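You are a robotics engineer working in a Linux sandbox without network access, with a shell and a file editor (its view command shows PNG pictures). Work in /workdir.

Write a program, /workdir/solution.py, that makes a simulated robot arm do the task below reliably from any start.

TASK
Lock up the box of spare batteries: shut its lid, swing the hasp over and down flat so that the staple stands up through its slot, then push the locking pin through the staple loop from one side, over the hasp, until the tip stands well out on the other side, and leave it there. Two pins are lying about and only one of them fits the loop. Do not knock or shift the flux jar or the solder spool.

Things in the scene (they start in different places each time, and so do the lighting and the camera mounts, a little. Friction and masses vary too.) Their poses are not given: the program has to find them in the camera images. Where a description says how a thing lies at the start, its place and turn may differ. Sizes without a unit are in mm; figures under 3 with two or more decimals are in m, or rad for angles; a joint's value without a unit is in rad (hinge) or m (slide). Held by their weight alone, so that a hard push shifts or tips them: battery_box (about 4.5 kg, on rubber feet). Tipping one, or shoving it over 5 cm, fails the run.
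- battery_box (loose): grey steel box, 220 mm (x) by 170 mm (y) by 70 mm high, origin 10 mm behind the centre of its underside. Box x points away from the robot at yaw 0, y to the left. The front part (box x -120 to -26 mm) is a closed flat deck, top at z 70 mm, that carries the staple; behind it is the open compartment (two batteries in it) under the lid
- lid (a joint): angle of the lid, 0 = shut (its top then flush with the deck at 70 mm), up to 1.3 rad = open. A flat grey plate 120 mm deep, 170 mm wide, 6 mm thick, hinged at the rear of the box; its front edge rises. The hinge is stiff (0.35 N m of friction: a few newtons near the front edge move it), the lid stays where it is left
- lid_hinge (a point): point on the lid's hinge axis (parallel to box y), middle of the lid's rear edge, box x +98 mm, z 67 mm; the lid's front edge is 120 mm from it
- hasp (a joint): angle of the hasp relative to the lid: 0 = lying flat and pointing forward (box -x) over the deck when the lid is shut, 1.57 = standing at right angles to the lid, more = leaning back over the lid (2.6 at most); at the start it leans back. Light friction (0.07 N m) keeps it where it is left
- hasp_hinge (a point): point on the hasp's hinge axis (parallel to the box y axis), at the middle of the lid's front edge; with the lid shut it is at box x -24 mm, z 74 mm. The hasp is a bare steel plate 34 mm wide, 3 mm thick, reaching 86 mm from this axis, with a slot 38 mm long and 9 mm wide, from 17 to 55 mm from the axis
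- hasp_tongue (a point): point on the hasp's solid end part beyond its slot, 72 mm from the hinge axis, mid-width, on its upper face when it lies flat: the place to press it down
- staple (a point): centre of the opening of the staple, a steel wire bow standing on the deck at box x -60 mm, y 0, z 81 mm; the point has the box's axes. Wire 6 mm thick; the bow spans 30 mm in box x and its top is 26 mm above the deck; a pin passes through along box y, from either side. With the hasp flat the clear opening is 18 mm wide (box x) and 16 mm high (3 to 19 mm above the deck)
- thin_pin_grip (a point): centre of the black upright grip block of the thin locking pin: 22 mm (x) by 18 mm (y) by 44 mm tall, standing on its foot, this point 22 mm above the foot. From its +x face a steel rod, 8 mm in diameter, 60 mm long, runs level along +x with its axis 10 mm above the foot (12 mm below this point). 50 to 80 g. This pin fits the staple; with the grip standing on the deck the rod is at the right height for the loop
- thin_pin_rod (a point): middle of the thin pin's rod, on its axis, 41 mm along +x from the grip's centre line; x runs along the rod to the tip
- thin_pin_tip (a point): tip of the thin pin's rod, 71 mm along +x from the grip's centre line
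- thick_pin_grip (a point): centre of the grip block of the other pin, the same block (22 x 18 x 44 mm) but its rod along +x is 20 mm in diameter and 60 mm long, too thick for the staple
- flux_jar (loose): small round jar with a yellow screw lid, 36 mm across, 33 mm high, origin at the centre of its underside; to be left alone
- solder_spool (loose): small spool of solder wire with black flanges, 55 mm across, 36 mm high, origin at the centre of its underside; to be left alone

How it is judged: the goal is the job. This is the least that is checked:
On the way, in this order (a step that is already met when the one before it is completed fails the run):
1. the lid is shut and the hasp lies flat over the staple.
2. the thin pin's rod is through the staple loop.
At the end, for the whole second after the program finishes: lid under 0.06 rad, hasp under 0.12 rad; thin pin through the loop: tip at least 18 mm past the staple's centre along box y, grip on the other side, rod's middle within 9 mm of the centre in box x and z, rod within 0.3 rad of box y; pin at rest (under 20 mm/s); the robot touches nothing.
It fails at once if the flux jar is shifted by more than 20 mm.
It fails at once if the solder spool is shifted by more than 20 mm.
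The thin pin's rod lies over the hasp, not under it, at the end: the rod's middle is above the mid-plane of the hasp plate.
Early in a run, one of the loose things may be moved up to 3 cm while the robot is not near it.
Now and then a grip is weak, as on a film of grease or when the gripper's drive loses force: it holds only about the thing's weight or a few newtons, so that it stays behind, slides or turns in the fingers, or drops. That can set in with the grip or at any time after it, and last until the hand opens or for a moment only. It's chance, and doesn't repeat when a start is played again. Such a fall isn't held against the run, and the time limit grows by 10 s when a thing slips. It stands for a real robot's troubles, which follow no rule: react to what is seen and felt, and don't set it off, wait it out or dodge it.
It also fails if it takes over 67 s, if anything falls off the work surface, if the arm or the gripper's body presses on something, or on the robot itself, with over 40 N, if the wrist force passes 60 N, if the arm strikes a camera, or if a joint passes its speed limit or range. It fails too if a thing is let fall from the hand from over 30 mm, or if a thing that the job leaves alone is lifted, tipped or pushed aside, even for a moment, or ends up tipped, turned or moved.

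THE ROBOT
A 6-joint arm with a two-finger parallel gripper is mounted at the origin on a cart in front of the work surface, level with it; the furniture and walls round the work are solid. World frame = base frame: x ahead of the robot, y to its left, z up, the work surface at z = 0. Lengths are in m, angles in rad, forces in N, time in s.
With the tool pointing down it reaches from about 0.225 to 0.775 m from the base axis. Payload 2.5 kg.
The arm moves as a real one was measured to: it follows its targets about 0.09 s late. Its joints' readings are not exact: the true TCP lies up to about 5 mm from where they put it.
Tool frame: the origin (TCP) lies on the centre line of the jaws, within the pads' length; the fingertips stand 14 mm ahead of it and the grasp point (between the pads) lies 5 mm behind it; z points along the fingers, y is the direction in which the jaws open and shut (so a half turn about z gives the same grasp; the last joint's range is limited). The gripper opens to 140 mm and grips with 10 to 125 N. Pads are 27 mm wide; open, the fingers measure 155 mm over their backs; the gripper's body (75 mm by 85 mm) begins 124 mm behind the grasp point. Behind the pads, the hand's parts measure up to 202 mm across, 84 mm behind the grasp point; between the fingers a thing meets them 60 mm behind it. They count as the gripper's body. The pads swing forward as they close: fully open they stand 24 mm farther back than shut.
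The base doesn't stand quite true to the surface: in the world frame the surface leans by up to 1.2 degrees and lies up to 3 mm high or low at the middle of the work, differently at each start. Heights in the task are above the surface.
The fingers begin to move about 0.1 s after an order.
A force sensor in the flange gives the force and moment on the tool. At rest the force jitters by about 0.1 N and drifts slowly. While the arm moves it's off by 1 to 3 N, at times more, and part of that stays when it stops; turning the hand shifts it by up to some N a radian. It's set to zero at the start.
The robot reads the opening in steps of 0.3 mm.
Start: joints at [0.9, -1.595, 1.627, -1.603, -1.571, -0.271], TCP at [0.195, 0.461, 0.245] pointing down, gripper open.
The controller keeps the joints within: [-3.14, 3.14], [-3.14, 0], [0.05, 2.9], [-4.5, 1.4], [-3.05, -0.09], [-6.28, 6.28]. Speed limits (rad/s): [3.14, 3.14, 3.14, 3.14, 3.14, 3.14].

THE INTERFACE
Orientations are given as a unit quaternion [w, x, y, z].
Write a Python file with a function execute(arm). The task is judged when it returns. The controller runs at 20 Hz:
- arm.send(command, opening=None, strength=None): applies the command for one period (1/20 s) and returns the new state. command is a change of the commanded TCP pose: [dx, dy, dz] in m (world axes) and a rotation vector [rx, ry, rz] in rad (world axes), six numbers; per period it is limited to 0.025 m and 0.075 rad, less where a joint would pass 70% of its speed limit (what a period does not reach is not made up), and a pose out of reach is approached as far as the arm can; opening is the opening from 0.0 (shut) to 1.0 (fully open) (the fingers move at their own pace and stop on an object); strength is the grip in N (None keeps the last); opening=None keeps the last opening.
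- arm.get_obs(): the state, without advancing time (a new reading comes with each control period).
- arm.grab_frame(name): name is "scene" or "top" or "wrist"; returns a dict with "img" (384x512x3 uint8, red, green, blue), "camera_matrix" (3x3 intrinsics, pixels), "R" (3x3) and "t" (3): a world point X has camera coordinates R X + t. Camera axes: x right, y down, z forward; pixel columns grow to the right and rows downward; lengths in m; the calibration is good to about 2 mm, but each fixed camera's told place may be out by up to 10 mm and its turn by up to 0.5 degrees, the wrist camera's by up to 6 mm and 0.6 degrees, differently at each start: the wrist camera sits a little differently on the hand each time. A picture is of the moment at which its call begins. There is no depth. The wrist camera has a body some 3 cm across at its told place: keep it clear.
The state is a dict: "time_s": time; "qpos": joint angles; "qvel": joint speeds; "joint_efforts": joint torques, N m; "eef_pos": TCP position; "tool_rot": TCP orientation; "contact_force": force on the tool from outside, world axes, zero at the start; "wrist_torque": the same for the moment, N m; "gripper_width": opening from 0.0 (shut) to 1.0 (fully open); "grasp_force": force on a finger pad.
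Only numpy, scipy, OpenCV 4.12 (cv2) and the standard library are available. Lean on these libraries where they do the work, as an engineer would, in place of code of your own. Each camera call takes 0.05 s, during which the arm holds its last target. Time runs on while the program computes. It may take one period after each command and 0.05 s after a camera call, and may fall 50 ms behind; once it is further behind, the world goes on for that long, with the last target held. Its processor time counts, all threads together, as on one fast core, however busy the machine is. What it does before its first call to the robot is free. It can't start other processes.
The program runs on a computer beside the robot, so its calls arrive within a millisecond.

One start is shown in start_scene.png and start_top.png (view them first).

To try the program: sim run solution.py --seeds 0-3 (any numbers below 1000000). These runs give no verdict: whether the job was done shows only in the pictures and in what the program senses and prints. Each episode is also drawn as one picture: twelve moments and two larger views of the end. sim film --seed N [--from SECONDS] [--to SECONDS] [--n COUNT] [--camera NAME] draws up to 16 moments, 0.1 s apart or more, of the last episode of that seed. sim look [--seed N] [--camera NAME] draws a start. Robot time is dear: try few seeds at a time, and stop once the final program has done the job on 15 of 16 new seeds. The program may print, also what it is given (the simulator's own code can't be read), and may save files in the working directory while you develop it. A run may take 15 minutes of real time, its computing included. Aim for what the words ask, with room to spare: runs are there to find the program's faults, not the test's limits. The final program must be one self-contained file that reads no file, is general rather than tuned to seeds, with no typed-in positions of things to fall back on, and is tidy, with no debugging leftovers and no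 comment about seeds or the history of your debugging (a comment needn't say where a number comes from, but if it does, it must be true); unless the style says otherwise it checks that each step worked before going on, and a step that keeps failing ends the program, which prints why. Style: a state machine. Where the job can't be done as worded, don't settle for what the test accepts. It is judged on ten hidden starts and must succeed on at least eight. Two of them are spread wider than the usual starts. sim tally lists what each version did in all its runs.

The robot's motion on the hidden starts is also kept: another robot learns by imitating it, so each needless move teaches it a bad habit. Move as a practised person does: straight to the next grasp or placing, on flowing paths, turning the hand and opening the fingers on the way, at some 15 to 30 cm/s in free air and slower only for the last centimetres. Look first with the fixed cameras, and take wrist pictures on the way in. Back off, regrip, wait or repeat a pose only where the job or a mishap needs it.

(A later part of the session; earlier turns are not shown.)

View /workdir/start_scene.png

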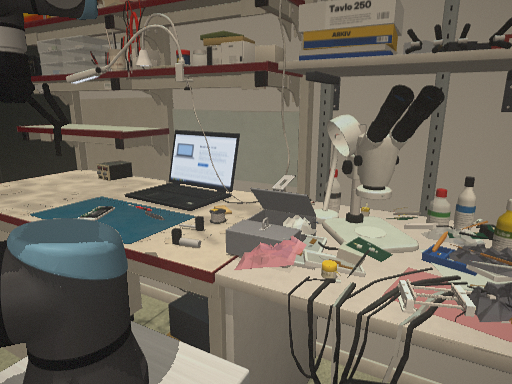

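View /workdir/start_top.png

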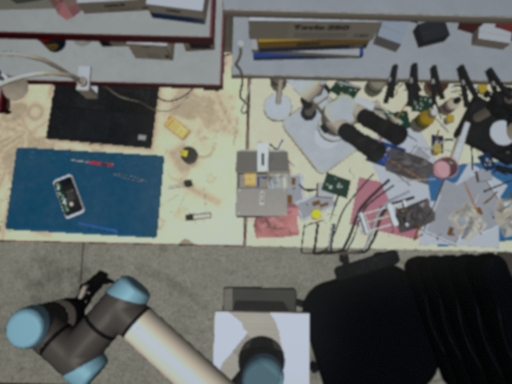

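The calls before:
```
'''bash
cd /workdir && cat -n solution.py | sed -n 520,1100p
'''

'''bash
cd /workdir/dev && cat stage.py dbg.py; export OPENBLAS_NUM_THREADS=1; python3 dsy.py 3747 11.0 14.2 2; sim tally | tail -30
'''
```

```text
   520	            yield
   521	            rise = BLOCK[1] if roll else BLOCK[2]
   522	            spot = view.cast(centre, box[:3] + normal * (DECK + rise), normal)
   523	            x, y, _ = to_box(box, spot)
   524	            on_box = -0.125 < x < 0.105 and abs(y) < 0.09
   525	            if not on_box:
   526	                spot = view.cast(centre, box[:3] + normal * rise, normal)
   527	            if not 0.25 < np.hypot(*spot[:2]) < 0.82 or near is not None and np.hypot(*(spot - near)[:2]) > 0.06:
   528	                continue
   529	            view.weigh(*(STEEL_ON_BOX if on_box else STEEL_ON_BENCH))
   530	            trials = all_headings(spot, roll)
   531	            pin, thin = yield from fit_pin(view, THIN_PIN, trials)
   532	            # On the box the rod stands out less, and not at all from the hasp.
   533	            if thin > max(best[1], 0.15 if on_box else 0.25):
   534	                _, thick = yield from fit_pin(view, THICK_PIN, trials)
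   535	                if thin > thick:
   536	                    best = pin, thin
   537	        if best[1] > 0.5:
   538	            break
   539	    return best
   540	
   541	
   542	def find_neighbours(view, box, pin):
   543	    """The spool and the thick pin if they stand near the thin one, as upright cylinders [x, y, radius]."""
   544	    normal, level = box_axes(box)[:, 2], from_box(box, [0, 0, BLOCK[2]])
   545	    contours, scale = dark_patches(view, level[2], 80, (0.42,))
   546	    cylinders = []
   547	    for contour in contours:
   548	        yield
   549	        centre, radius = cv2.minEnclosingCircle(contour)
   550	        spot, radius = view.cast(centre, level, normal), radius / scale * MM
   551	        if 15 * MM < np.hypot(*(spot - pin[:3])[:2]) < 0.13 and radius < 45 * MM and box_distance(box, spot) > 8 * MM:
   552	            cylinders.append([*spot[:2], radius])
   553	            if radius < 25 * MM:
   554	                view.weigh(*STEEL_ON_BENCH)
   555	                thick, quality = yield from fit_pin(view, THICK_PIN, all_headings(spot, 0.0))
   556	                if quality > 0.2:
   557	                    cylinders += [[*p[:2], THICK] for p in place(pin_axes(thick), thick[:3], ROD_AXIS[::2])]
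   558	    return np.reshape(cylinders, (-1, 3))
   559	
   560	
   561	def check_pin(view, pin):
   562	    """Refit the thin pin where it should be.
   563	
   564	    Returns the estimate, the support of its block and of its rod, and how far the rod is seen to reach."""
   565	    view.weigh(*STEEL_ON_BOX)
   566	    yield
   567	    pin, support = view.fit(THIN_PIN, pin, [3 * MM, 3 * MM, 0, 0.03, 0, 0], (5, 3, 2))
   568	    yield
   569	    reaches = np.arange(30, 90, 1.5) * MM
   570	    trials = varied(pin, [0, 1, 2], pin[:3] + np.outer(reaches - ROD_AXIS[-1, 0], pin_axes(pin)[:, 0]))
   571	    pixels, normals, _ = view.outline(THIN_PIN, trials)
   572	    sides = view.agreement(pixels[:, -4:-2], normals[:, -4:-2], 1.0).mean(1)
   573	    reach = reaches[np.cumsum(sides - 0.5 * max(np.median(sides[:12]), 0.3)).argmax()]
   574	    return pin, mean_support(support[:ON_BLOCK]), mean_support(support[ON_BLOCK:-2]), reach
   575	
   576	
   577	def rod_tip(pin):
   578	    return pin[:3] + pin_axes(pin) @ ROD_TIP
   579	
   580	
   581	# ------------------------------------------------------------------ motion
   582	
   583	PERIOD = 0.05
   584	FAST, SLOW, FEEL = 0.26, 0.11, 0.015    # m/s: free air, working, feeling for contact
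   585	TURN_RATE = 1.4
   586	BUMP, OVERLOAD = 22.0, 42.0             # N: a sudden force, and any force, that no step calls for
   587	SMOOTHING = np.hanning(10)[1:-1] / np.hanning(10).sum()
   588	POINT_DOWN = np.diag([1.0, -1.0, -1.0])
   589	
   590	
   591	class Mishap(Exception):
   592	    """A step did not work; `then` is the state that deals with it."""
   593	
   594	    def __init__(self, why, then):
   595	        super().__init__(why)
   596	        self.then = then
   597	
   598	
   599	def hand_axes(pose):
   600	    """The hand's axes with z up and x towards the camera's side."""
   601	    return turn("zxy", pose[3:6])
   602	
   603	
   604	class Hand:
   605	    """Moves the hand along a route of poses [x, y, z, yaw, tilt about x, tilt about y].
   606	
   607	    The position is that of the shut fingertips. A lead point runs along the route and the
   608	    command is its moving average, so corners are rounded and a route can be changed on the way."""
   609	
   610	    def __init__(self, arm):
   611	        self.arm = arm
   612	        self.state = arm.get_obs()
   613	        rot, tcp = tool_pose(self.state)
   614	        self.pose = np.r_[tcp + rot[:, 2] * TIP_TOUCH, np.arctan2(rot[1, 0], rot[0, 0]), 0, 0]
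   615	        self.command = self.pose.copy()
   616	        self.sent = rot, tcp
   617	        self.forces = deque([self.state["contact_force"]], maxlen=5)
   618	        self.offset = np.zeros(3)       # of the force sensor, which creeps as the hand turns
   619	        self.unloading = 0              # periods left for a contact force to die down
   620	        self.opening = self.strength = None
   621	        self.halt()
   622	
   623	    @property
   624	    def gap(self):
   625	        return self.state["gripper_width"] * STROKE
   626	
   627	    def set_gap(self, gap, strength=None):
   628	        self.opening, self.strength = gap / STROKE, strength
   629	
   630	    def halt(self, pose=None):
   631	        self.lead = np.array(self.command if pose is None else pose)
   632	        self.trail = deque([self.lead] * len(SMOOTHING), maxlen=len(SMOOTHING))
   633	        self.route = deque()
   634	
   635	    def follow(self, *legs):
   636	        """Replace the route by these (pose, speed) legs."""
   637	        self.route = deque((np.array(pose), speed) for pose, speed in legs)
   638	
   639	    def near(self, pose, distance, angle=np.inf):
   640	        return np.linalg.norm(self.pose[:3] - pose[:3]) < distance and abs(self.pose[YAW] - pose[YAW]) < angle
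   641	
   642	    def at_rest(self):
   643	        return not self.route and np.allclose(self.trail[0], self.lead) and self.near(self.lead, 0.7 * MM, 0.01)
   644	
   645	    def resting_force(self):
   646	        return np.median(self.forces, 0)
   647	
   648	    def tick(self):
   649	        spare = PERIOD
   650	        while self.route and spare > 0:
   651	            goal, speed = self.route[0]
   652	            way = goal - self.lead
   653	            needed = max(np.linalg.norm(way[:3]) / speed, np.linalg.norm(way[3:]) / TURN_RATE)
   654	            if needed <= spare:
   655	                self.lead = self.route.popleft()[0]
   656	            else:
   657	                self.lead = self.lead + way * spare / needed
   658	            spare -= needed
   659	        self.trail.append(self.lead)
   660	        self.command = SMOOTHING @ np.array(self.trail)
   661	        rot = hand_axes(self.command) @ POINT_DOWN
   662	        tcp = self.command[:3] - rot[:, 2] * TIP_TOUCH
   663	        shift, twist = tcp - self.sent[1], Rotation.from_matrix(rot @ self.sent[0].T).as_rotvec()
   664	        share = 1 / max(1, np.linalg.norm(shift) / 0.024, np.linalg.norm(twist) / 0.074)
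   665	        self.sent = Rotation.from_rotvec(share * twist).as_matrix() @ self.sent[0], self.sent[1] + share * shift
   666	        self.read(self.arm.send(share * np.r_[shift, twist], self.opening, self.strength))
   667	
   668	    def read(self, state):
   669	        self.state = state
   670	        self.forces.append(state["contact_force"])
   671	        rot, tcp = tool_pose(state)
   672	        yaw = self.command[YAW] + wrap(np.arctan2(rot[1, 0], rot[0, 0]) - self.command[YAW])
   673	        self.pose = np.r_[tcp + rot[:, 2] * TIP_TOUCH, yaw, self.command[4:]]
   674	
   675	    def step(self):
   676	        """One period of motion, unless the hand has run into something."""
   677	        force = self.state["contact_force"]
   678	        self.unloading = max(0, self.unloading - 1)
   679	        if not self.unloading and (np.linalg.norm(force - self.offset) > BUMP or np.linalg.norm(force) > OVERLOAD):
   680	            self.yield_to_contact()
   681	            raise Mishap("the hand ran into something", "back_off")
   682	        self.offset += np.clip(force - self.offset, -0.6, 0.6)
   683	        self.tick()
   684	
   685	    def yield_to_contact(self):
   686	        """Stop where the hand is, which takes the load off."""
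   687	        self.halt(self.pose + np.r_[0.3 * MM * unit(self.state["contact_force"] - self.offset), 0, 0, 0])
   688	        self.unloading = 4
   689	        self.tick()
   690	
   691	    def run(self, until=lambda: False):
   692	        """Move until the condition holds (True) or the route has ended (False)."""
   693	        idle = 0
   694	        while not until():
   695	            if self.at_rest():
   696	                return False
   697	            idle = 0 if self.route else idle + 1
   698	            if idle == 16:      # the controller has dropped part of a command: make it up
   699	                self.sent = tool_pose(self.state)
   700	            if idle > 32:
   701	                raise Mishap("the arm did not reach its target", "back_off")
   702	            self.step()
   703	        return True
   704	
   705	    def feel(self, direction, force, until=lambda: False):
   706	        """Move on until something pushes back along `direction`; where it did, or None."""
   707	        base = self.resting_force()
   708	        pushed = lambda: (self.state["contact_force"] - base) @ direction > force
   709	        if not (self.run(lambda: pushed() or until()) and pushed()):
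   710	            return None
   711	        touch = self.pose.copy()
   712	        self.yield_to_contact()
   713	        return touch
   714	
   715	    def drag(self, shift, force, base):
   716	        """Slide sideways while pressing down with a steady force; `base` is the free reading."""
   717	        steps = round(np.linalg.norm(shift) / (0.03 * PERIOD))
   718	        for i in range(-8, steps):
   719	            lift = (self.state["contact_force"][2] - base[2] - force) * 0.005 * MM
   720	            self.follow((self.lead + np.r_[shift / steps * (i >= 0) + UP * lift, 0, 0, 0], FAST))
   721	            self.step()
   722	        self.wait(lambda: False, 0.3)
   723	
   724	    def wait(self, until, seconds):
   725	        for _ in range(round(seconds / PERIOD)):
   726	            if until():
   727	                return True
   728	            self.step()
   729	        return until()
   730	
   731	    def meanwhile(self, work):
   732	        """Do sliced work in the spare time of each period, while the arm moves on."""
   733	        while True:
   734	            start = time.process_time()
   735	            try:
   736	                while time.process_time() - start < 0.5 * PERIOD:
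   737	                    next(work)
   738	            except StopIteration as done:
   739	                self.step()
   740	                return done.value
   741	            self.step()
   742	
   743	
   744	# --------------------------------------------------------------------- job
   745	
   746	FINGER_HALF = 7.5 * MM      # half the thickness of the shut fingertips
   747	REACH_X = 0.68              # how far ahead the wrist may go
   748	VIEW_HEIGHT = 0.225         # over the open lid and its hasp
   749	GRIP_FORCE = 18.0           # ample for the pin, and it slides before the wrist is overloaded
   750	LIDS, HASPS = np.arange(0, 1.31, 0.04), np.arange(0, 2.61, 0.05)
   751	ON_ITS_SIDES = (0.0, np.pi / 2, -np.pi / 2)
   752	STAGING = -24 * MM, 32 * MM  # the rod's tip short of the hasp, the rod above the staple
   753	STANDING = -11 * MM         # the tip over the hasp, short of the staple
   754	TRIES, TIME_LIMIT = 4, 62.0
   755	
   756	# The hand's pose, the block's width between the jaws, and how much wider they open.
   757	Grasp = namedtuple("Grasp", "pose width slack")
   758	
   759	
   760	def raised(pose, by):
   761	    return pose + [0, 0, by, 0, 0, 0]
   762	
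   763	
   764	def swept(hinge, radius, rise, angle):
   765	    """A point on a plate that is hinged along box y and points to box -x at angle 0."""
   766	    c, s = np.cos(angle), np.sin(angle)
   767	    return hinge + [rise * s - radius * c, 0, rise * c + radius * s]
   768	
   769	
   770	class Job:
   771	    """Each state is a method that returns the next state's name or raises a Mishap."""
   772	
   773	    def __init__(self, arm):
   774	        self.arm = arm
   775	        self.hand = Hand(arm)
   776	        self.mount = np.zeros(6)    # error of the wrist camera's mount
   777	        self.box = None
   778	        self.pin = None             # the thin pin where it last lay
   779	        self.neighbours = None      # what stands near it
   780	        self.grasp = None           # how it is taken
   781	        self.held = None            # the thin pin in the hand's axes, while it is held
   782	        self.rolls = (0.0,)         # how the pin may be lying
   783	        self.side = 1               # the side of the box, along its y, that the hand works from
   784	        self.first_wrist_frame = None
   785	        self.retrying = False
   786	        self.hasp_down = False
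   787	
   788	    def run(self):
   789	        state, failures = "look", Counter()
   790	        while state != "done":
   791	            if self.hand.state["time_s"] > TIME_LIMIT:
   792	                print(f"Stopped before '{state}': out of time.")
   793	                return
   794	            try:
   795	                state = getattr(self, state)()
   796	            except Mishap as mishap:
   797	                failures[state] += 1
   798	                if failures[state] >= TRIES:
   799	                    print(f"Stopped: '{state}' failed {TRIES} times; at last {mishap}.")
   800	                    return
   801	                print(f"{state}: {mishap}; next: {mishap.then}")
   802	                state = mishap.then
   803	        print(f"Locked after {self.hand.state['time_s']:.1f} s.")
   804	
   805	    # ---- helpers
   806	
   807	    def picture(self):
   808	        state = self.hand.state
   809	        return wrist_view(self.arm.grab_frame("wrist"), state, self.mount)
   810	
   811	    def at_box(self, point):
   812	        """The pose with the fingertips at a point of the box, jaws along box x."""
   813	        position = from_box(self.box, np.asarray(point) * [1, self.side, 1])
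   814	        return self.upright(position, self.across_box())
   815	
   816	    def upright(self, position, yaw):
   817	        """The pose square to the bench, except that far out the wrist leans back from the shelves."""
   818	        return np.r_[position, yaw, self.box[4], self.box[5] - max(0.0, position[0] - REACH_X) / 0.35]
   819	
   820	    def across_box(self):
   821	        return self.box[YAW] - self.side * np.pi / 2
< truncated lines 303-322 >
...4)
   842	            endwise = [(0, off, rise) for rise in (7, 14) for off in (0, 6, -6, 10, -10)]
   843	        ways = [(0.0, width, 20, (0, 0, 0))]
   844	        ways += [(0.0, width, 9, (off, 0, rise)) for rise in rises for off in (0, 8, -8)]
   845	        ways += [(self.side * np.pi / 2, 2 * BLOCK[0], 9, offset) for offset in endwise]
   846	        foot = pin[:3] + UP * (low * MM - self.rest_height())
   847	        return [Grasp(self.upright(foot + turn("z", yaw) @ offset * MM, yaw + twist), width, slack * MM)
   848	                for twist, width, slack, offset in ways]
   849	
   850	    def room(self, grasp, neighbours):
   851	        """The least distance from the open fingers to the box and the pin's neighbours."""
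   852	        below_deck = DECK - self.height(grasp.pose)
   853	        if below_deck < 0:
   854	            return np.inf
   855	        inner = (grasp.width + grasp.slack) / 2
   856	
   857	        def corners(up):
   858	            back = inner + FINGER_HALF + 0.14 * up      # the fingers thicken upwards
   859	            outline = grid((-15 * MM, 0, 15 * MM), (-back, -inner, inner, back), (0,))
   860	            return place(hand_axes(grasp.pose), grasp.pose[:3], outline)
   861	
   862	        gaps = np.linalg.norm(corners(0.025)[:, None, :2] - neighbours[:, :2], axis=2) - neighbours[:, 2]
   863	        return min(box_distance(self.box, corners(below_deck)).min(), gaps.min(initial=np.inf))
   864	
   865	    def grip_height(self):
   866	        """Height of the fingertips over whatever the held pin rests on."""
   867	        return self.rest_height() - self.held[2]
   868	
   869	    def in_hand(self, pin, pose):
   870	        return np.r_[(pin[:3] - pose[:3]) @ hand_axes(pose), wrap(pin[YAW] - pose[YAW]), pin[4:]]
   871	
   872	    def held_pin(self, pose):
   873	        return np.r_[pose[:3] + hand_axes(pose) @ self.held[:3], pose[YAW] + self.held[YAW], self.held[4:]]
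   874	
   875	    def holding_level(self):
   876	        """A pose at the origin that holds the rod level along box y; a lean about the jaws' axis is kept."""
   877	        taken, yaw = self.grasp.pose, self.across_box() - self.held[YAW]
   878	        lean = (taken[4:] - self.box[4:6]) @ turn("z", taken[YAW])[:2, 1]
   879	        return np.r_[0, 0, 0, yaw, self.box[4:6] + lean * turn("z", yaw)[:2, 1]]
   880	
   881	    def threading_pose(self, past, lift):
   882	        """The pose that puts the held rod's tip `past` the staple's centre, `lift` off the deck."""
   883	        pose = self.holding_level()
   884	        pose[:3] = from_box(self.box, [STAPLE[0], -self.side * past, DECK]) - rod_tip(self.held_pin(pose))
   885	        return self.above(pose, DECK + self.grip_height() + lift)
   886	
   887	    def tip_past_staple(self, pin):
   888	        """How far the rod's tip is through the loop; None if the rod is not in it."""
   889	        tip = to_box(self.box, rod_tip(pin)) - STAPLE
   890	        along = box_axes(self.box).T @ pin_axes(pin)[:, 0]
   891	        past = tip[1] * np.sign(along[1])
   892	        crossing = tip - along * past
   893	        inside = abs(along[1]) > 0.93 and 0 < past < 0.06 and abs(crossing[0]) < 8 * MM and abs(tip[2]) < 9 * MM
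   894	        return past if inside else None
   895	
   896	    def pin_gone(self):
   897	        return self.hand.gap < self.grasp.width - 6 * MM
   898	
   899	    def keep_holding(self):
   900	        if self.pin_gone():
   901	            self.held = None
   902	            raise Mishap("the pin slipped out of the fingers", "survey")
   903	
   904	    def inspect_grip(self, view, pose):
   905	        """Check in a picture taken at `pose` that the pin still sits straight in the fingers."""
   906	        pin, _, rod, reach = self.hand.meanwhile(check_pin(view, self.held_pin(pose)))
   907	        self.keep_holding()
   908	        held = self.in_hand(pin, pose)
   909	        shift = np.linalg.norm(rod_tip(held) - rod_tip(self.held))
   910	        if rod < 0.35 or reach < ROD_TIP[0] - 8 * MM or shift > 6 * MM:
   911	            raise Mishap("the pin has shifted in the fingers", "set_down")
   912	        self.held[0] = held[0]      # the pads fix its place across the jaws
   913	
   914	    def close_on_pin(self):
   915	        hand = self.hand
   916	        hand.set_gap(0.0, GRIP_FORCE)
   917	        hand.wait(lambda: hand.state["grasp_force"] > 0.6 * GRIP_FORCE or self.pin_gone(), 0.9)
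   918	        if abs(hand.gap - self.grasp.width) > 3 * MM:
   919	            self.let_go()
   920	            raise Mishap("the fingers did not close on the pin's block", "survey")
   921	
   922	    def let_go(self):
   923	        hand, grasp = self.hand, self.grasp
   924	        gap = max(hand.gap, grasp.width) + grasp.slack
   925	        hand.set_gap(gap, GRIP_FORCE)
   926	        hand.wait(lambda: hand.gap > gap - 0.5 * grasp.slack, 1.0)
   927	        self.held = None
   928	
   929	    # ---- states
   930	
   931	    def look(self):
   932	        """Find the box with the fixed cameras."""
   933	        top, scene = (View(self.arm.grab_frame(name)) for name in ("top", "scene"))
   934	        self.first_wrist_frame = self.arm.grab_frame("wrist"), self.hand.state
   935	        self.box = find_box(top, scene)
   936	        self.side = 1 if to_box(self.box, self.hand.pose[:3])[1] > 0 else -1
   937	        return "go_in"
   938	
   939	    def go_in(self):
   940	        """Head for the box, shutting the fingers, and spot the pin on the way."""
   941	        hand = self.hand
   942	        goal = self.at_box([0.0, 0.13, VIEW_HEIGHT])
   943	        length = np.linalg.norm(goal[:3] - hand.pose[:3])
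   944	        hand.set_gap(0.0, GRIP_FORCE)
   945	        hand.follow((goal, FAST))
   946	        mount = hand.meanwhile(calibrate_wrist(*self.first_wrist_frame))
   947	        if mount is not None:
   948	            self.mount = mount
   949	        for share in (0.55, 0.3):
   950	            if self.pin is None:
   951	                hand.run(lambda: hand.near(goal, share * length) or not hand.route)
   952	                self.pin, _ = hand.meanwhile(find_pin(self.picture(), self.box))
   953	        return "size_up"
   954	
   955	    def size_up(self):
   956	        """Measure the box, its lid and its hasp from close by."""
   957	        hand = self.hand
   958	        goal = self.at_box([0.0, 0.13, VIEW_HEIGHT])
   959	        onward = self.at_box([self.on_lid(self.box[LID] + 0.25)[0], 0.08, VIEW_HEIGHT - 0.01])
   960	        hand.follow((goal, FAST), (onward, SLOW))
   961	        hand.run(lambda: hand.near(goal, 0.03) or not hand.route)
   962	        lids = LIDS if self.retrying else LIDS[np.abs(LIDS - self.box[LID]) < 0.15]
   963	        box, support = hand.meanwhile(track_box(self.picture(), self.box, lids, HASPS, 0.052, 4 * MM, 0.003))
   964	        if support[BODY_PART] < 0.45:
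   965	            raise Mishap("the box is not where the fixed cameras showed it", "back_off")
   966	        self.box = box
   967	        return "shut_lid"
   968	
   969	    def on_lid(self, angle):
   970	        """Where the fingertips are when their front corner is on the lid, beside the hasp.
   971	
   972	        The spot has some 3 cm of lid all round it, in case the box is shifted meanwhile."""
   973	        return swept(LID_HINGE, 98 * MM, 3 * MM, min(angle, 1.5)) + [FINGER_HALF, 63 * MM, 0]
   974	
   975	    def shut_lid(self):
   976	        """Push the lid down along its arc until it is felt to stop."""
   977	        hand = self.hand
   978	        angles = np.linspace(self.box[LID] + 0.25, 0.15, 10)
   979	        hand.follow((self.at_box(self.on_lid(angles[0])), 0.2),
   980	                    *[(self.at_box(self.on_lid(a)), SLOW) for a in angles[1:]],
   981	                    (self.at_box(self.on_lid(0.08)), 0.05), (self.at_box(self.on_lid(-0.1)), FEEL))
   982	        touch = hand.feel(UP, 10.0)
   983	        if touch is None or abs(self.height(touch) - DECK) > 8 * MM:
   984	            raise Mishap("the lid did not stop level with the deck", "back_off")
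   985	        self.box[2] += self.height(touch) - DECK
   986	        self.box[LID] = 0.0
   987	        return "swing_hasp"
   988	
   989	    def on_hasp(self, angle):
   990	        """Where the fingertips are when they push the hasp, on its end while it leans back."""
   991	        hinge = LID_HINGE + HASP_HINGE
   992	        if angle > np.pi / 2:
   993	            # The finger rises a little faster than the end, so that friction helps to lift it.
   994	            corner = swept(hinge, HASP_LENGTH, 2 * MM, angle) - UP * np.interp(angle, [np.pi / 2, 2.7], [18, 28]) * MM
   995	        else:
   996	            corner = swept(hinge, np.interp(angle, [0.3, 1.2], [78 * MM, 68 * MM]), -MM, angle)
   997	        return corner + [FINGER_HALF, 0, 0]
   998	
   999	    def swing_hasp(self):
  1000	        """Step behind the hasp, sweep it over the staple and press its tongue down."""
  1001	        hand = self.hand
  1002	        view = self.picture()
  1003	        behind = lambda: self.on_hasp(max(self.box[HASP], 1.7) + 0.1) + [14 * MM, 0, 0]
  1004	        hand.follow((self.at_box(behind() + [0, 60 * MM, 0]), 0.18))
  1005	        box, support = hand.meanwhile(track_box(view, self.box, [0.0], HASPS if self.retrying else HASPS[28:]))
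  1006	        if min(support[:HASP_PART]) < 0.35:
  1007	            raise Mishap("the lid does not look shut", "back_off")
  1008	        if support[HASP_PART] < 0.3:
  1009	            box[HASP] = HASPS[-1]       # not seen well: start from as far back as it can lean
  1010	        self.box = box
  1011	        angles = np.linspace(max(box[HASP], 1.7) + 0.1, 0.22, 16)
  1012	        hand.follow((self.at_box(behind() + [0, 45 * MM, 0]), 0.18), (self.at_box(behind() + [0, 5 * MM, 0]), 0.14),
  1013	                    *[(self.at_box(self.on_hasp(a)), 0.13) for a in angles],
  1014	                    (self.at_box(self.on_hasp(0.09)), 0.05), (self.at_box(self.on_hasp(-0.08)), FEEL))
  1015	        hand.run(lambda: len(hand.route) < 3)
  1016	        touch = hand.feel(UP, 6.0)
  1017	        if touch is None or not -MM < self.height(touch) - DECK < 8 * MM:
  1018	            raise Mishap("the hasp did not go down flat", "back_off")
  1019	        return "check_hasp"
  1020	
  1021	    def hover_pose(self):
  1022	        """Above and a little behind the pin, where the camera sees all of it."""
  1023	        grasp = self.grasps()[0].pose
  1024	        return grasp + np.r_[hand_axes(grasp) @ [-0.025, 0, 0.12], 0, 0, 0]
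  1025	
  1026	    def check_hasp(self):
  1027	        """Leave for the pin, and see on the way that the hasp lies over the staple."""
  1028	        hand = self.hand
  1029	        start = hand.pose.copy()
  1030	        clear = self.at_box(self.on_hasp(0.0) + [0, 0.015, 0.04])
  1031	        onward = self.at_box([-0.02, 0.2, VIEW_HEIGHT]) if self.pin is None else self.hover_pose()
  1032	        hand.follow((clear, 0.2), (onward, FAST))
  1033	        hand.run(lambda: not hand.near(start, 0.04))
  1034	        self.box[HASP] = 0.0
  1035	        box, _ = hand.meanwhile(track_box(self.picture(), self.box, [0.0], np.r_[0.0, HASPS[10:]]))
  1036	        if box[HASP] > 0.3:
  1037	            raise Mishap("the hasp is still up", "back_off")
  1038	        self.box = box
  1039	        self.box[HASP] = 0.0
  1040	        self.hasp_down = True
  1041	        return "survey" if self.pin is None else "reach_pin"
  1042	
  1043	    def reach_pin(self):
  1044	        """Come over the pin, turning the hand to suit, and measure where it lies now."""
  1045	        hand = self.hand
  1046	        hover, grasp = self.hover_pose(), self.grasps()[0]
  1047	        hand.set_gap(grasp.width + grasp.slack, GRIP_FORCE)
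  1048	        hand.follow((hover, FAST), (raised(grasp.pose, 0.085), SLOW))
  1049	        hand.run(lambda: hand.near(hover, 0.02, 0.5) or not hand.route and hand.near(hand.lead, 0.03))
  1050	        view = self.picture()
  1051	        pin, _ = hand.meanwhile(find_pin(view, self.box, self.rolls, self.pin[:3]))
  1052	        if pin is None:
  1053	            raise Mishap("the pin is not where it was", "survey")
  1054	        self.pin = pin
  1055	        self.neighbours = hand.meanwhile(find_neighbours(view, self.box, pin))
  1056	        return "grasp_pin"
  1057	
  1058	    def grasp_pin(self):
  1059	        """Go down round the pin's block, in the first way that has room, and grip it."""
  1060	        hand = self.hand
  1061	        self.grasp = max(self.grasps(), key=lambda g: min(self.room(g, self.neighbours), 4 * MM))
  1062	        room, pose = self.room(self.grasp, self.neighbours), self.grasp.pose
  1063	        if room < MM:
  1064	            raise Mishap("there is no room for the fingers round the pin", "pull_clear")
  1065	        pose[YAW] = hand.lead[YAW] + wrap(pose[YAW] - hand.lead[YAW])
  1066	        speed = 0.16 if room > 3 * MM else 0.04
  1067	        hand.set_gap(self.grasp.width + self.grasp.slack, GRIP_FORCE)
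  1068	        hand.follow((raised(pose, 0.078), 0.2), (raised(pose, 0.015), speed),
  1069	                    (pose, 0.025 if self.pin[ROLL] else min(speed, 0.07)))
  1070	        touch = hand.feel(UP, 6.0, lambda: hand.near(pose, 3 * MM))
  1071	        if touch is not None:
  1072	            if touch[2] > pose[2] + 8 * MM:
  1073	                raise Mishap("the fingers met something on the way down", "survey")
  1074	            self.pin[2] += touch[2] + 3 * MM - pose[2]
  1075	            pose[2] = touch[2] + 3 * MM
  1076	            hand.follow((pose, 0.03))
  1077	        self.rolls = ON_ITS_SIDES
  1078	        self.close_on_pin()
  1079	        self.held = self.in_hand(self.pin, pose)
  1080	        self.held[1] = 0.0      # the pads centre the block
  1081	        if self.tip_past_staple(self.pin) is not None:
  1082	            self.side = -np.sign(np.sin(self.pin[YAW] - self.box[YAW]))
  1083	            return "push_pin"
  1084	        return "carry_pin"
  1085	
  1086	    def carry_pin(self):
  1087	        """Lift the pin and bring it over the deck, rod pointing at the staple."""
  1088	        hand = self.hand
  1089	        start, goal = hand.lead, self.threading_pose(*STAGING)
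  1090	        lifted = self.above(start, min(self.height(start) + 0.045, self.height(goal)))
  1091	        room = box_distance(self.box, start[:3]) - 0.085
  1092	        share = np.clip(room / np.linalg.norm(goal[:2] - start[:2]), 0, 0.4)
  1093	        over = self.above(start + share * (goal - start), self.height(goal))
  1094	        hand.follow((lifted, 0.2), (over, FAST), (goal, FAST))
  1095	        hand.run(lambda: self.pin_gone() or not hand.near(start, 0.04))
  1096	        self.keep_holding()
  1097	        pose = hand.pose
  1098	        self.inspect_grip(self.picture(), pose)
  1099	        return "aim_pin"
  1100
```

```text
import sys;sys.path.insert(0,'/workdir/dev');sys.dont_write_bytecode=True
import dbg,numpy as np
S=dbg.S;MM=1e-3
def execute(arm):
    f=arm.grab_frame('top');key=int(1e4*(-f['R'].T@f['t'])[0]);J=S.Job;n={}
    def once(k): n[k]=n.get(k,0)+1;return n[k]==1
    if key==3747: # pin tilted in hand; pin unseen on the way in
        gi=J.go_in
        def go_in(s): r=gi(s);s.pin=None;return r
        pass
        gr=J.grasps;cp=J.carry_pin
        def grasps(s):
            G=gr(s)
            if 'c' not in n:
                for g in G: g.pose[4:]+=-.45*S.turn('z',g.pose[3])[:2,1];g.pose[2]+=.004
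            return G
        def carry(s):
            if once('c'):
                s.grasp.pose[4:]=s.box[4:6];s.held[:4]=0,0,.008,0
                p=S.raised(s.hand.lead,.028);s.hand.follow((p,.1));s.hand.run();p=p.copy();p[4:]=s.box[4:6];s.hand.follow((p,.1));s.hand.run()
            return cp(s)
        J.grasps=grasps;J.carry_pin=carry
    if key==3927: # leaning wrist; aim error on first push; then missed touch
        S.REACH_X=.50
        tp=J.threading_pose;pp=J.push_pin;ap=J.aim_pin
        def push(s):
            if once('p'):
                s.box[:3]+=S.box_axes(s.box)@[.011,0,0];s.hand.follow((s.threading_pose(-.011,s.height(s.hand.lead)-.07-s.grip_height()+.001),.03));s.hand.run()
                try: return pp(s)
                finally: s.box[:3]-=S.box_axes(s.box)@[.011,0,0]
            if once('q'): raise S.Mishap('staged','regrip')
            return pp(s)
        J.push_pin=push
    if key==3566: # open the lid wide, lean the hasp right back
        sl=J.shut_lid;sh=J.swing_hasp
        def shut(s):
            if once('l'):
                h=s.hand;P=lambda a:S.swept(S.LID_HINGE,.12,-.003,a)+[-.009,.055,-.008]
                a0=s.box[6];h.follow((s.at_box(P(a0)+[-.02,0,.05]),.1),(s.at_box(P(a0)+[-.008,0,0]),.1),*[(s.at_box(P(a)),.05) for a in np.linspace(a0,1.25,8)],(s.at_box(P(1.25)+[-.02,0,.05]),.1));h.run()
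                s.box[6]=1.2;return 'size_up'
            return sl(s)
        def swing(s):
            if once('h'):
                h=s.hand;H=S.LID_HINGE+S.HASP_HINGE;P=lambda a:S.swept(H,.065,-.005,a)+[-.0085,0,0]
                a0=s.box[7];h.follow((s.at_box(P(1.6)+[-.01,.06,0]),.1),(s.at_box(P(1.6)+[-.01,0,0]),.1),*[(s.at_box(P(a)),.05) for a in np.linspace(1.6,2.55,8)],(s.at_box(P(2.5)+[-.02,.06,.02]),.1));h.run()
                return 'size_up'
            return sh(s)
        J.shut_lid=shut;J.swing_hasp=swing
    dbg.execute(arm)
import sys,pickle,time,copy,numpy as np
sys.path.insert(0,'/workdir')
sys.dont_write_bytecode=True
import solution as S
np.set_printoptions(precision=4,suppress=True,linewidth=200)
class Proxy:
    def __init__(s,arm): s.a=arm;s.F=[];s.L=[];s.state='';s.fits=[];s.hook=None
    def get_obs(s): return s.a.get_obs()
    def send(s,c,o=None,f=None):
        if s.hook: c,o,f=s.hook(s,c,o,f)
        r=s.a.send(c,o,f);s.L.append((s.state,np.array(c),o,r,s.job.hand.command.copy()));return r
    def grab_frame(s,n):
        ob=s.a.get_obs();f=s.a.grab_frame(n);s.F.append(dict(f,name=n,obs=ob,state=s.state));return f
def execute(arm,hook=None):
    P=Proxy(arm);P.hook=hook;job=P.job=S.Job(P)
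    def wrapgen(name):
        g=getattr(S,name)
        def w(view,*a,**k):
            a0=copy.deepcopy(a);i=len(P.F)-1;t=arm.get_obs()['time_s']
            r=yield from g(view,*a,**k)
            P.fits.append((name,i,a0,k,copy.deepcopy(r)))
            print('    %s f%d t=%.2f+%.2f'%(name,i,t,arm.get_obs()['time_s']-t),*([np.array(x) if x is not None else x for x in r] if isinstance(r,tuple) else [r]))
            return r
        setattr(S,name,w)
    for n in('track_box','find_pin','check_pin','calibrate_wrist','find_neighbours'): wrapgen(n)
    for n in 'look go_in size_up shut_lid swing_hasp check_hasp reach_pin grasp_pin carry_pin aim_pin push_pin release_pin regrip pull_clear set_down survey back_off'.split():
        def mk(n,f):
            def w():
                P.state=n;print('%.2f %s'%(job.hand.state['time_s'],n),job.box if n=='go_in' else job.held if n in('push_pin','carry_pin') else '');return f()
            return w
        if hasattr(job,n): setattr(job,n,mk(n,getattr(job,n)))
    fe=job.hand.feel
    def feel(*a):
        r=fe(*a)
        if r is not None: print('    touch',S.to_box(job.box,r[:3])*1e3)
        return r
    job.hand.feel=feel
    try: job.run()
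    finally:
        key='%04d'%int(1e4*(-P.F[0]['R'].T@P.F[0]['t'])[0]);print('key',key)
        pickle.dump(dict(F=P.F,L=P.L,fits=P.fits,mount=job.mount),open('/workdir/dev/d2/%s.pkl'%key,'wb'))
11.06 grasp_pin e [-1.02 -3.58 10.98] [-0.03 -0.63  0.41] cmd [ 0.35  1.09 -7.25 -0.    0.    0.06] q [-0.22 -1.69  2.19 -2.09 -1.11 -1.57] F [-1.  1.  4.]
11.16 grasp_pin e [-0.04 -0.47 13.02] [-0.02 -0.47  0.51] cmd [ 0.    0.   -7.98 -0.    0.   -0.  ] q [-0.21 -1.67  2.21 -2.14 -1.11 -1.56] F [-2.  1.  3.]
11.26 grasp_pin e [ 0.06 -0.01 12.6 ] [-0.01 -0.09  0.24] cmd [ 0.    0.   -7.36 -0.    0.   -0.  ] q [-0.21 -1.64  2.24 -2.19 -1.11 -1.56] F [-2. -1.  4.]
11.36 grasp_pin e [-0.01  0.01 10.21] [0.04 0.26 0.06] cmd [ 0.    0.   -5.61 -0.    0.   -0.  ] q [-0.21 -1.62  2.26 -2.24 -1.11 -1.56] F [-2. -1.  3.]
11.46 grasp_pin e [-0.11  0.01  6.93] [0.09 0.53 0.  ] cmd [ 0.    0.   -3.61 -0.    0.   -0.  ] q [-0.21 -1.6   2.28 -2.27 -1.11 -1.56] F [-1. -1.  2.]
11.56 grasp_pin e [-0.15  0.01  3.88] [ 0.1   0.59 -0.01] cmd [ 0.    0.   -1.86 -0.    0.   -0.  ] q [-0.21 -1.58  2.29 -2.3  -1.11 -1.56] F [-2. -0.  3.]
11.66 grasp_pin e [-0.1   0.    1.45] [ 0.07  0.46 -0.02] cmd [ 0.   0.  -0.5 -0.   0.  -0. ] q [-0.21 -1.57  2.29 -2.31 -1.11 -1.56] F [-2. -0.  3.]
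11.76 grasp_pin e [-0.09  0.01  0.19] [0.05 0.32 0.  ] cmd [ 0.    0.   -0.01 -0.    0.   -0.  ] q [-0.21 -1.57  2.29 -2.32 -1.11 -1.56] F [-1. -0.  3.]
11.86 grasp_pin e [0.03 0.02 0.04] [ 0.1  -0.05 -0.02] cmd [ 0.  0.  0. -0.  0. -0.] q [-0.21 -1.57  2.29 -2.32 -1.11 -1.56] F [-2.  1.  8.]
11.96 carry_pin e [ 0.03  0.04 -0.56] [ 0.12 -0.08  0.01] cmd [ 0.    0.    0.59 -0.    0.   -0.  ] q [-0.21 -1.57  2.29 -2.32 -1.11 -1.56] F [-1. -0.  3.]
12.06 carry_pin e [-0.16 -0.   -3.27] [-0.    0.51 -0.01] cmd [ 0.   0.   2.5 -0.   0.  -0. ] q [-0.21 -1.57  2.29 -2.31 -1.11 -1.56] F [-1.  0.  1.]
12.16 carry_pin e [-0.22  0.   -6.54] [ 0.05  0.77 -0.02] cmd [ 0.    0.    4.36 -0.    0.   -0.  ] q [-0.21 -1.58  2.29 -2.3  -1.11 -1.56] F [-1.  0.  1.]
12.26 carry_pin e [-0.12 -0.01 -7.18] [ 0.01  0.52 -0.01] cmd [ 0.    0.    4.08 -0.    0.   -0.  ] q [-0.21 -1.6   2.28 -2.27 -1.11 -1.56] F [-2.  1.  2.]
12.36 carry_pin e [ 0.06 -0.03 -4.5 ] [-0.09 -0.11  0.01] cmd [ 0.    0.    2.07 -0.    0.   -0.  ] q [-0.21 -1.61  2.26 -2.25 -1.11 -1.56] F [-1.  0.  2.]
12.46 carry_pin e [ 0.11 -0.03 -1.44] [-0.15 -0.4   0.02] cmd [ 0.    0.    0.41 -0.    0.   -0.  ] q [-0.21 -1.62  2.26 -2.23 -1.11 -1.56] F [-2.  0.  2.]
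12.56 carry_pin e [ 0.04 -0.03 -0.18] [-0.12 -0.2   0.01] cmd [ 0.  0.  0. -0.  0. -0.] q [-0.21 -1.62  2.26 -2.23 -1.11 -1.56] F [-1.  0.  2.]
12.66 carry_pin e [ 0.   -0.03 -0.03] [-0.1  -0.06  0.  ] cmd [ 0.  0.  0. -0.  0. -0.] q [-0.21 -1.62  2.26 -2.23 -1.11 -1.56] F [-1.  0.  2.]
12.76 carry_pin e [-0.05 -0.02 -0.05] [-0.06  0.13  0.  ] cmd [ 0.  0.  0. -0.  0. -0.] q [-0.21 -1.62  2.26 -2.22 -1.11 -1.56] F [-1.  0.  2.]
12.86 carry_pin e [-0.05 -0.01 -0.05] [-0.05  0.13  0.01] cmd [ 0.  0.  0. -0.  0. -0.] q [-0.21 -1.62  2.26 -2.22 -1.11 -1.56] F [-1.  0.  2.]
12.96 carry_pin e [-0.05 -0.02 -0.06] [-0.05  0.16  0.  ] cmd [ 0.05  0.01  0.05  0.06 -0.15 -0.01] q [-0.21 -1.62  2.26 -2.22 -1.11 -1.56] F [-1.  0.  2.]
13.06 carry_pin e [-0.01 -0.   -0.01] [-0.01  0.04 -0.01] cmd [ 0.  0.  0. -0.  0.  0.] q [-0.21 -1.62  2.26 -2.22 -1.11 -1.56] F [-1.  0.  2.]
13.16 carry_pin e [ 0. -0. -0.] [ 0.    0.01 -0.01] cmd [ 0.  0.  0. -0.  0.  0.] q [-0.21 -1.62  2.26 -2.22 -1.11 -1.56] F [-1. -0.  2.]
13.26 carry_pin e [-0.  0. -0.] [ 0.    0.02 -0.01] cmd [ 0.  0.  0. -0.  0.  0.] q [-0.21 -1.62  2.26 -2.22 -1.11 -1.56] F [-1.  0.  2.]
13.36 carry_pin e [-0.   -0.   -0.01] [ 0.    0.02 -0.02] cmd [ 0.  0.  0. -0.  0.  0.] q [-0.21 -1.62  2.26 -2.22 -1.11 -1.56] F [-1.  0.  2.]
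13.46 carry_pin e [-0. -0. -0.] [ 0.    0.02 -0.02] cmd [ 0.  0.  0. -0.  0.  0.] q [-0.21 -1.62  2.26 -2.22 -1.11 -1.56] F [-1.  0.  2.]
13.56 carry_pin e [ 0. -0. -0.] [ 0.    0.01 -0.01] cmd [ 0.  0.  0. -0.  0.  0.] q [-0.21 -1.62  2.26 -2.22 -1.11 -1.56] F [-1. -0.  2.]
13.66 carry_pin e [-0.  0. -0.] [ 0.    0.02 -0.01] cmd [ 0.  0.  0. -0.  0.  0.] q [-0.21 -1.62  2.26 -2.22 -1.11 -1.56] F [-1. -0.  2.]
13.76 carry_pin e [ 0. -0. -0.] [ 0.    0.01 -0.01] cmd [ 0.  0.  0. -0.  0.  0.] q [-0.21 -1.62  2.26 -2.22 -1.11 -1.56] F [-1.  0.  2.]
13.86 set_down e [-0.03 -0.05 -0.05] [ 8.14 -1.92  0.92] cmd [ 0.02  0.11  0.06 -7.94  2.01 -0.98] q [-0.21 -1.62  2.25 -2.22 -1.12 -1.56] F [-1. -0.  2.]
13.96 set_down e [-0.16 -0.26 -0.28] [41.72 -9.71  4.27] cmd [  0.1    0.49   0.21 -33.73   8.51  -3.83] q [-0.19 -1.62  2.25 -2.23 -1.14 -1.54] F [-3. -1.  2.]
14.06 set_down e [-0.39 -0.54 -0.67] [ 85.25 -19.11   7.27] cmd [  0.2    0.89   0.29 -59.66  15.02  -5.32] q [-0.14 -1.61  2.22 -2.22 -1.2  -1.48] F [-2. -1.  2.]
14.16 set_down e [-0.48 -0.54 -0.67] [103.01 -22.47   6.23] cmd [  0.23   0.96   0.12 -62.47  15.68  -3.58] q [-0.05 -1.59  2.16 -2.2  -1.32 -1.38] F [-2.  0.  1.]
version 1, dev/probe0.py: 12 runs, on seeds 0-11; peak wrist force 0 N, highest fall 0 mm, largest shift of a thing to be left alone 0 mm
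version 2, dev/probe1.py: 3 runs, on seeds 0-2; peak wrist force 23 N, highest fall 0 mm, largest shift of a thing to be left alone 0 mm
version 3, dev/dbg.py: 11 runs, on seeds 0-7; peak wrist force 38 N, highest fall 0 mm, largest shift of a thing to be left alone 0 mm
version 4, dev/dbg.py: 6 runs, on seeds 5-10; peak wrist force 22 N, highest fall 0 mm, largest shift of a thing to be left alone 0 mm
version 5, dev/drop.py: 4 runs, on seeds 2-4; peak wrist force 29 N, highest fall 74 mm, largest shift of a thing to be left alone 0 mm
version 6, dev/stage.py: 3 runs, on seeds 0-1,8; peak wrist force 20 N, highest fall 3 mm, largest shift of a thing to be left alone 0 mm
version 7, dev/stage.py: 1 runs, on seeds 0; peak wrist force 16 N, highest fall 9 mm, largest shift of a thing to be left alone 0 mm
The program as it stands hasn't run.
```

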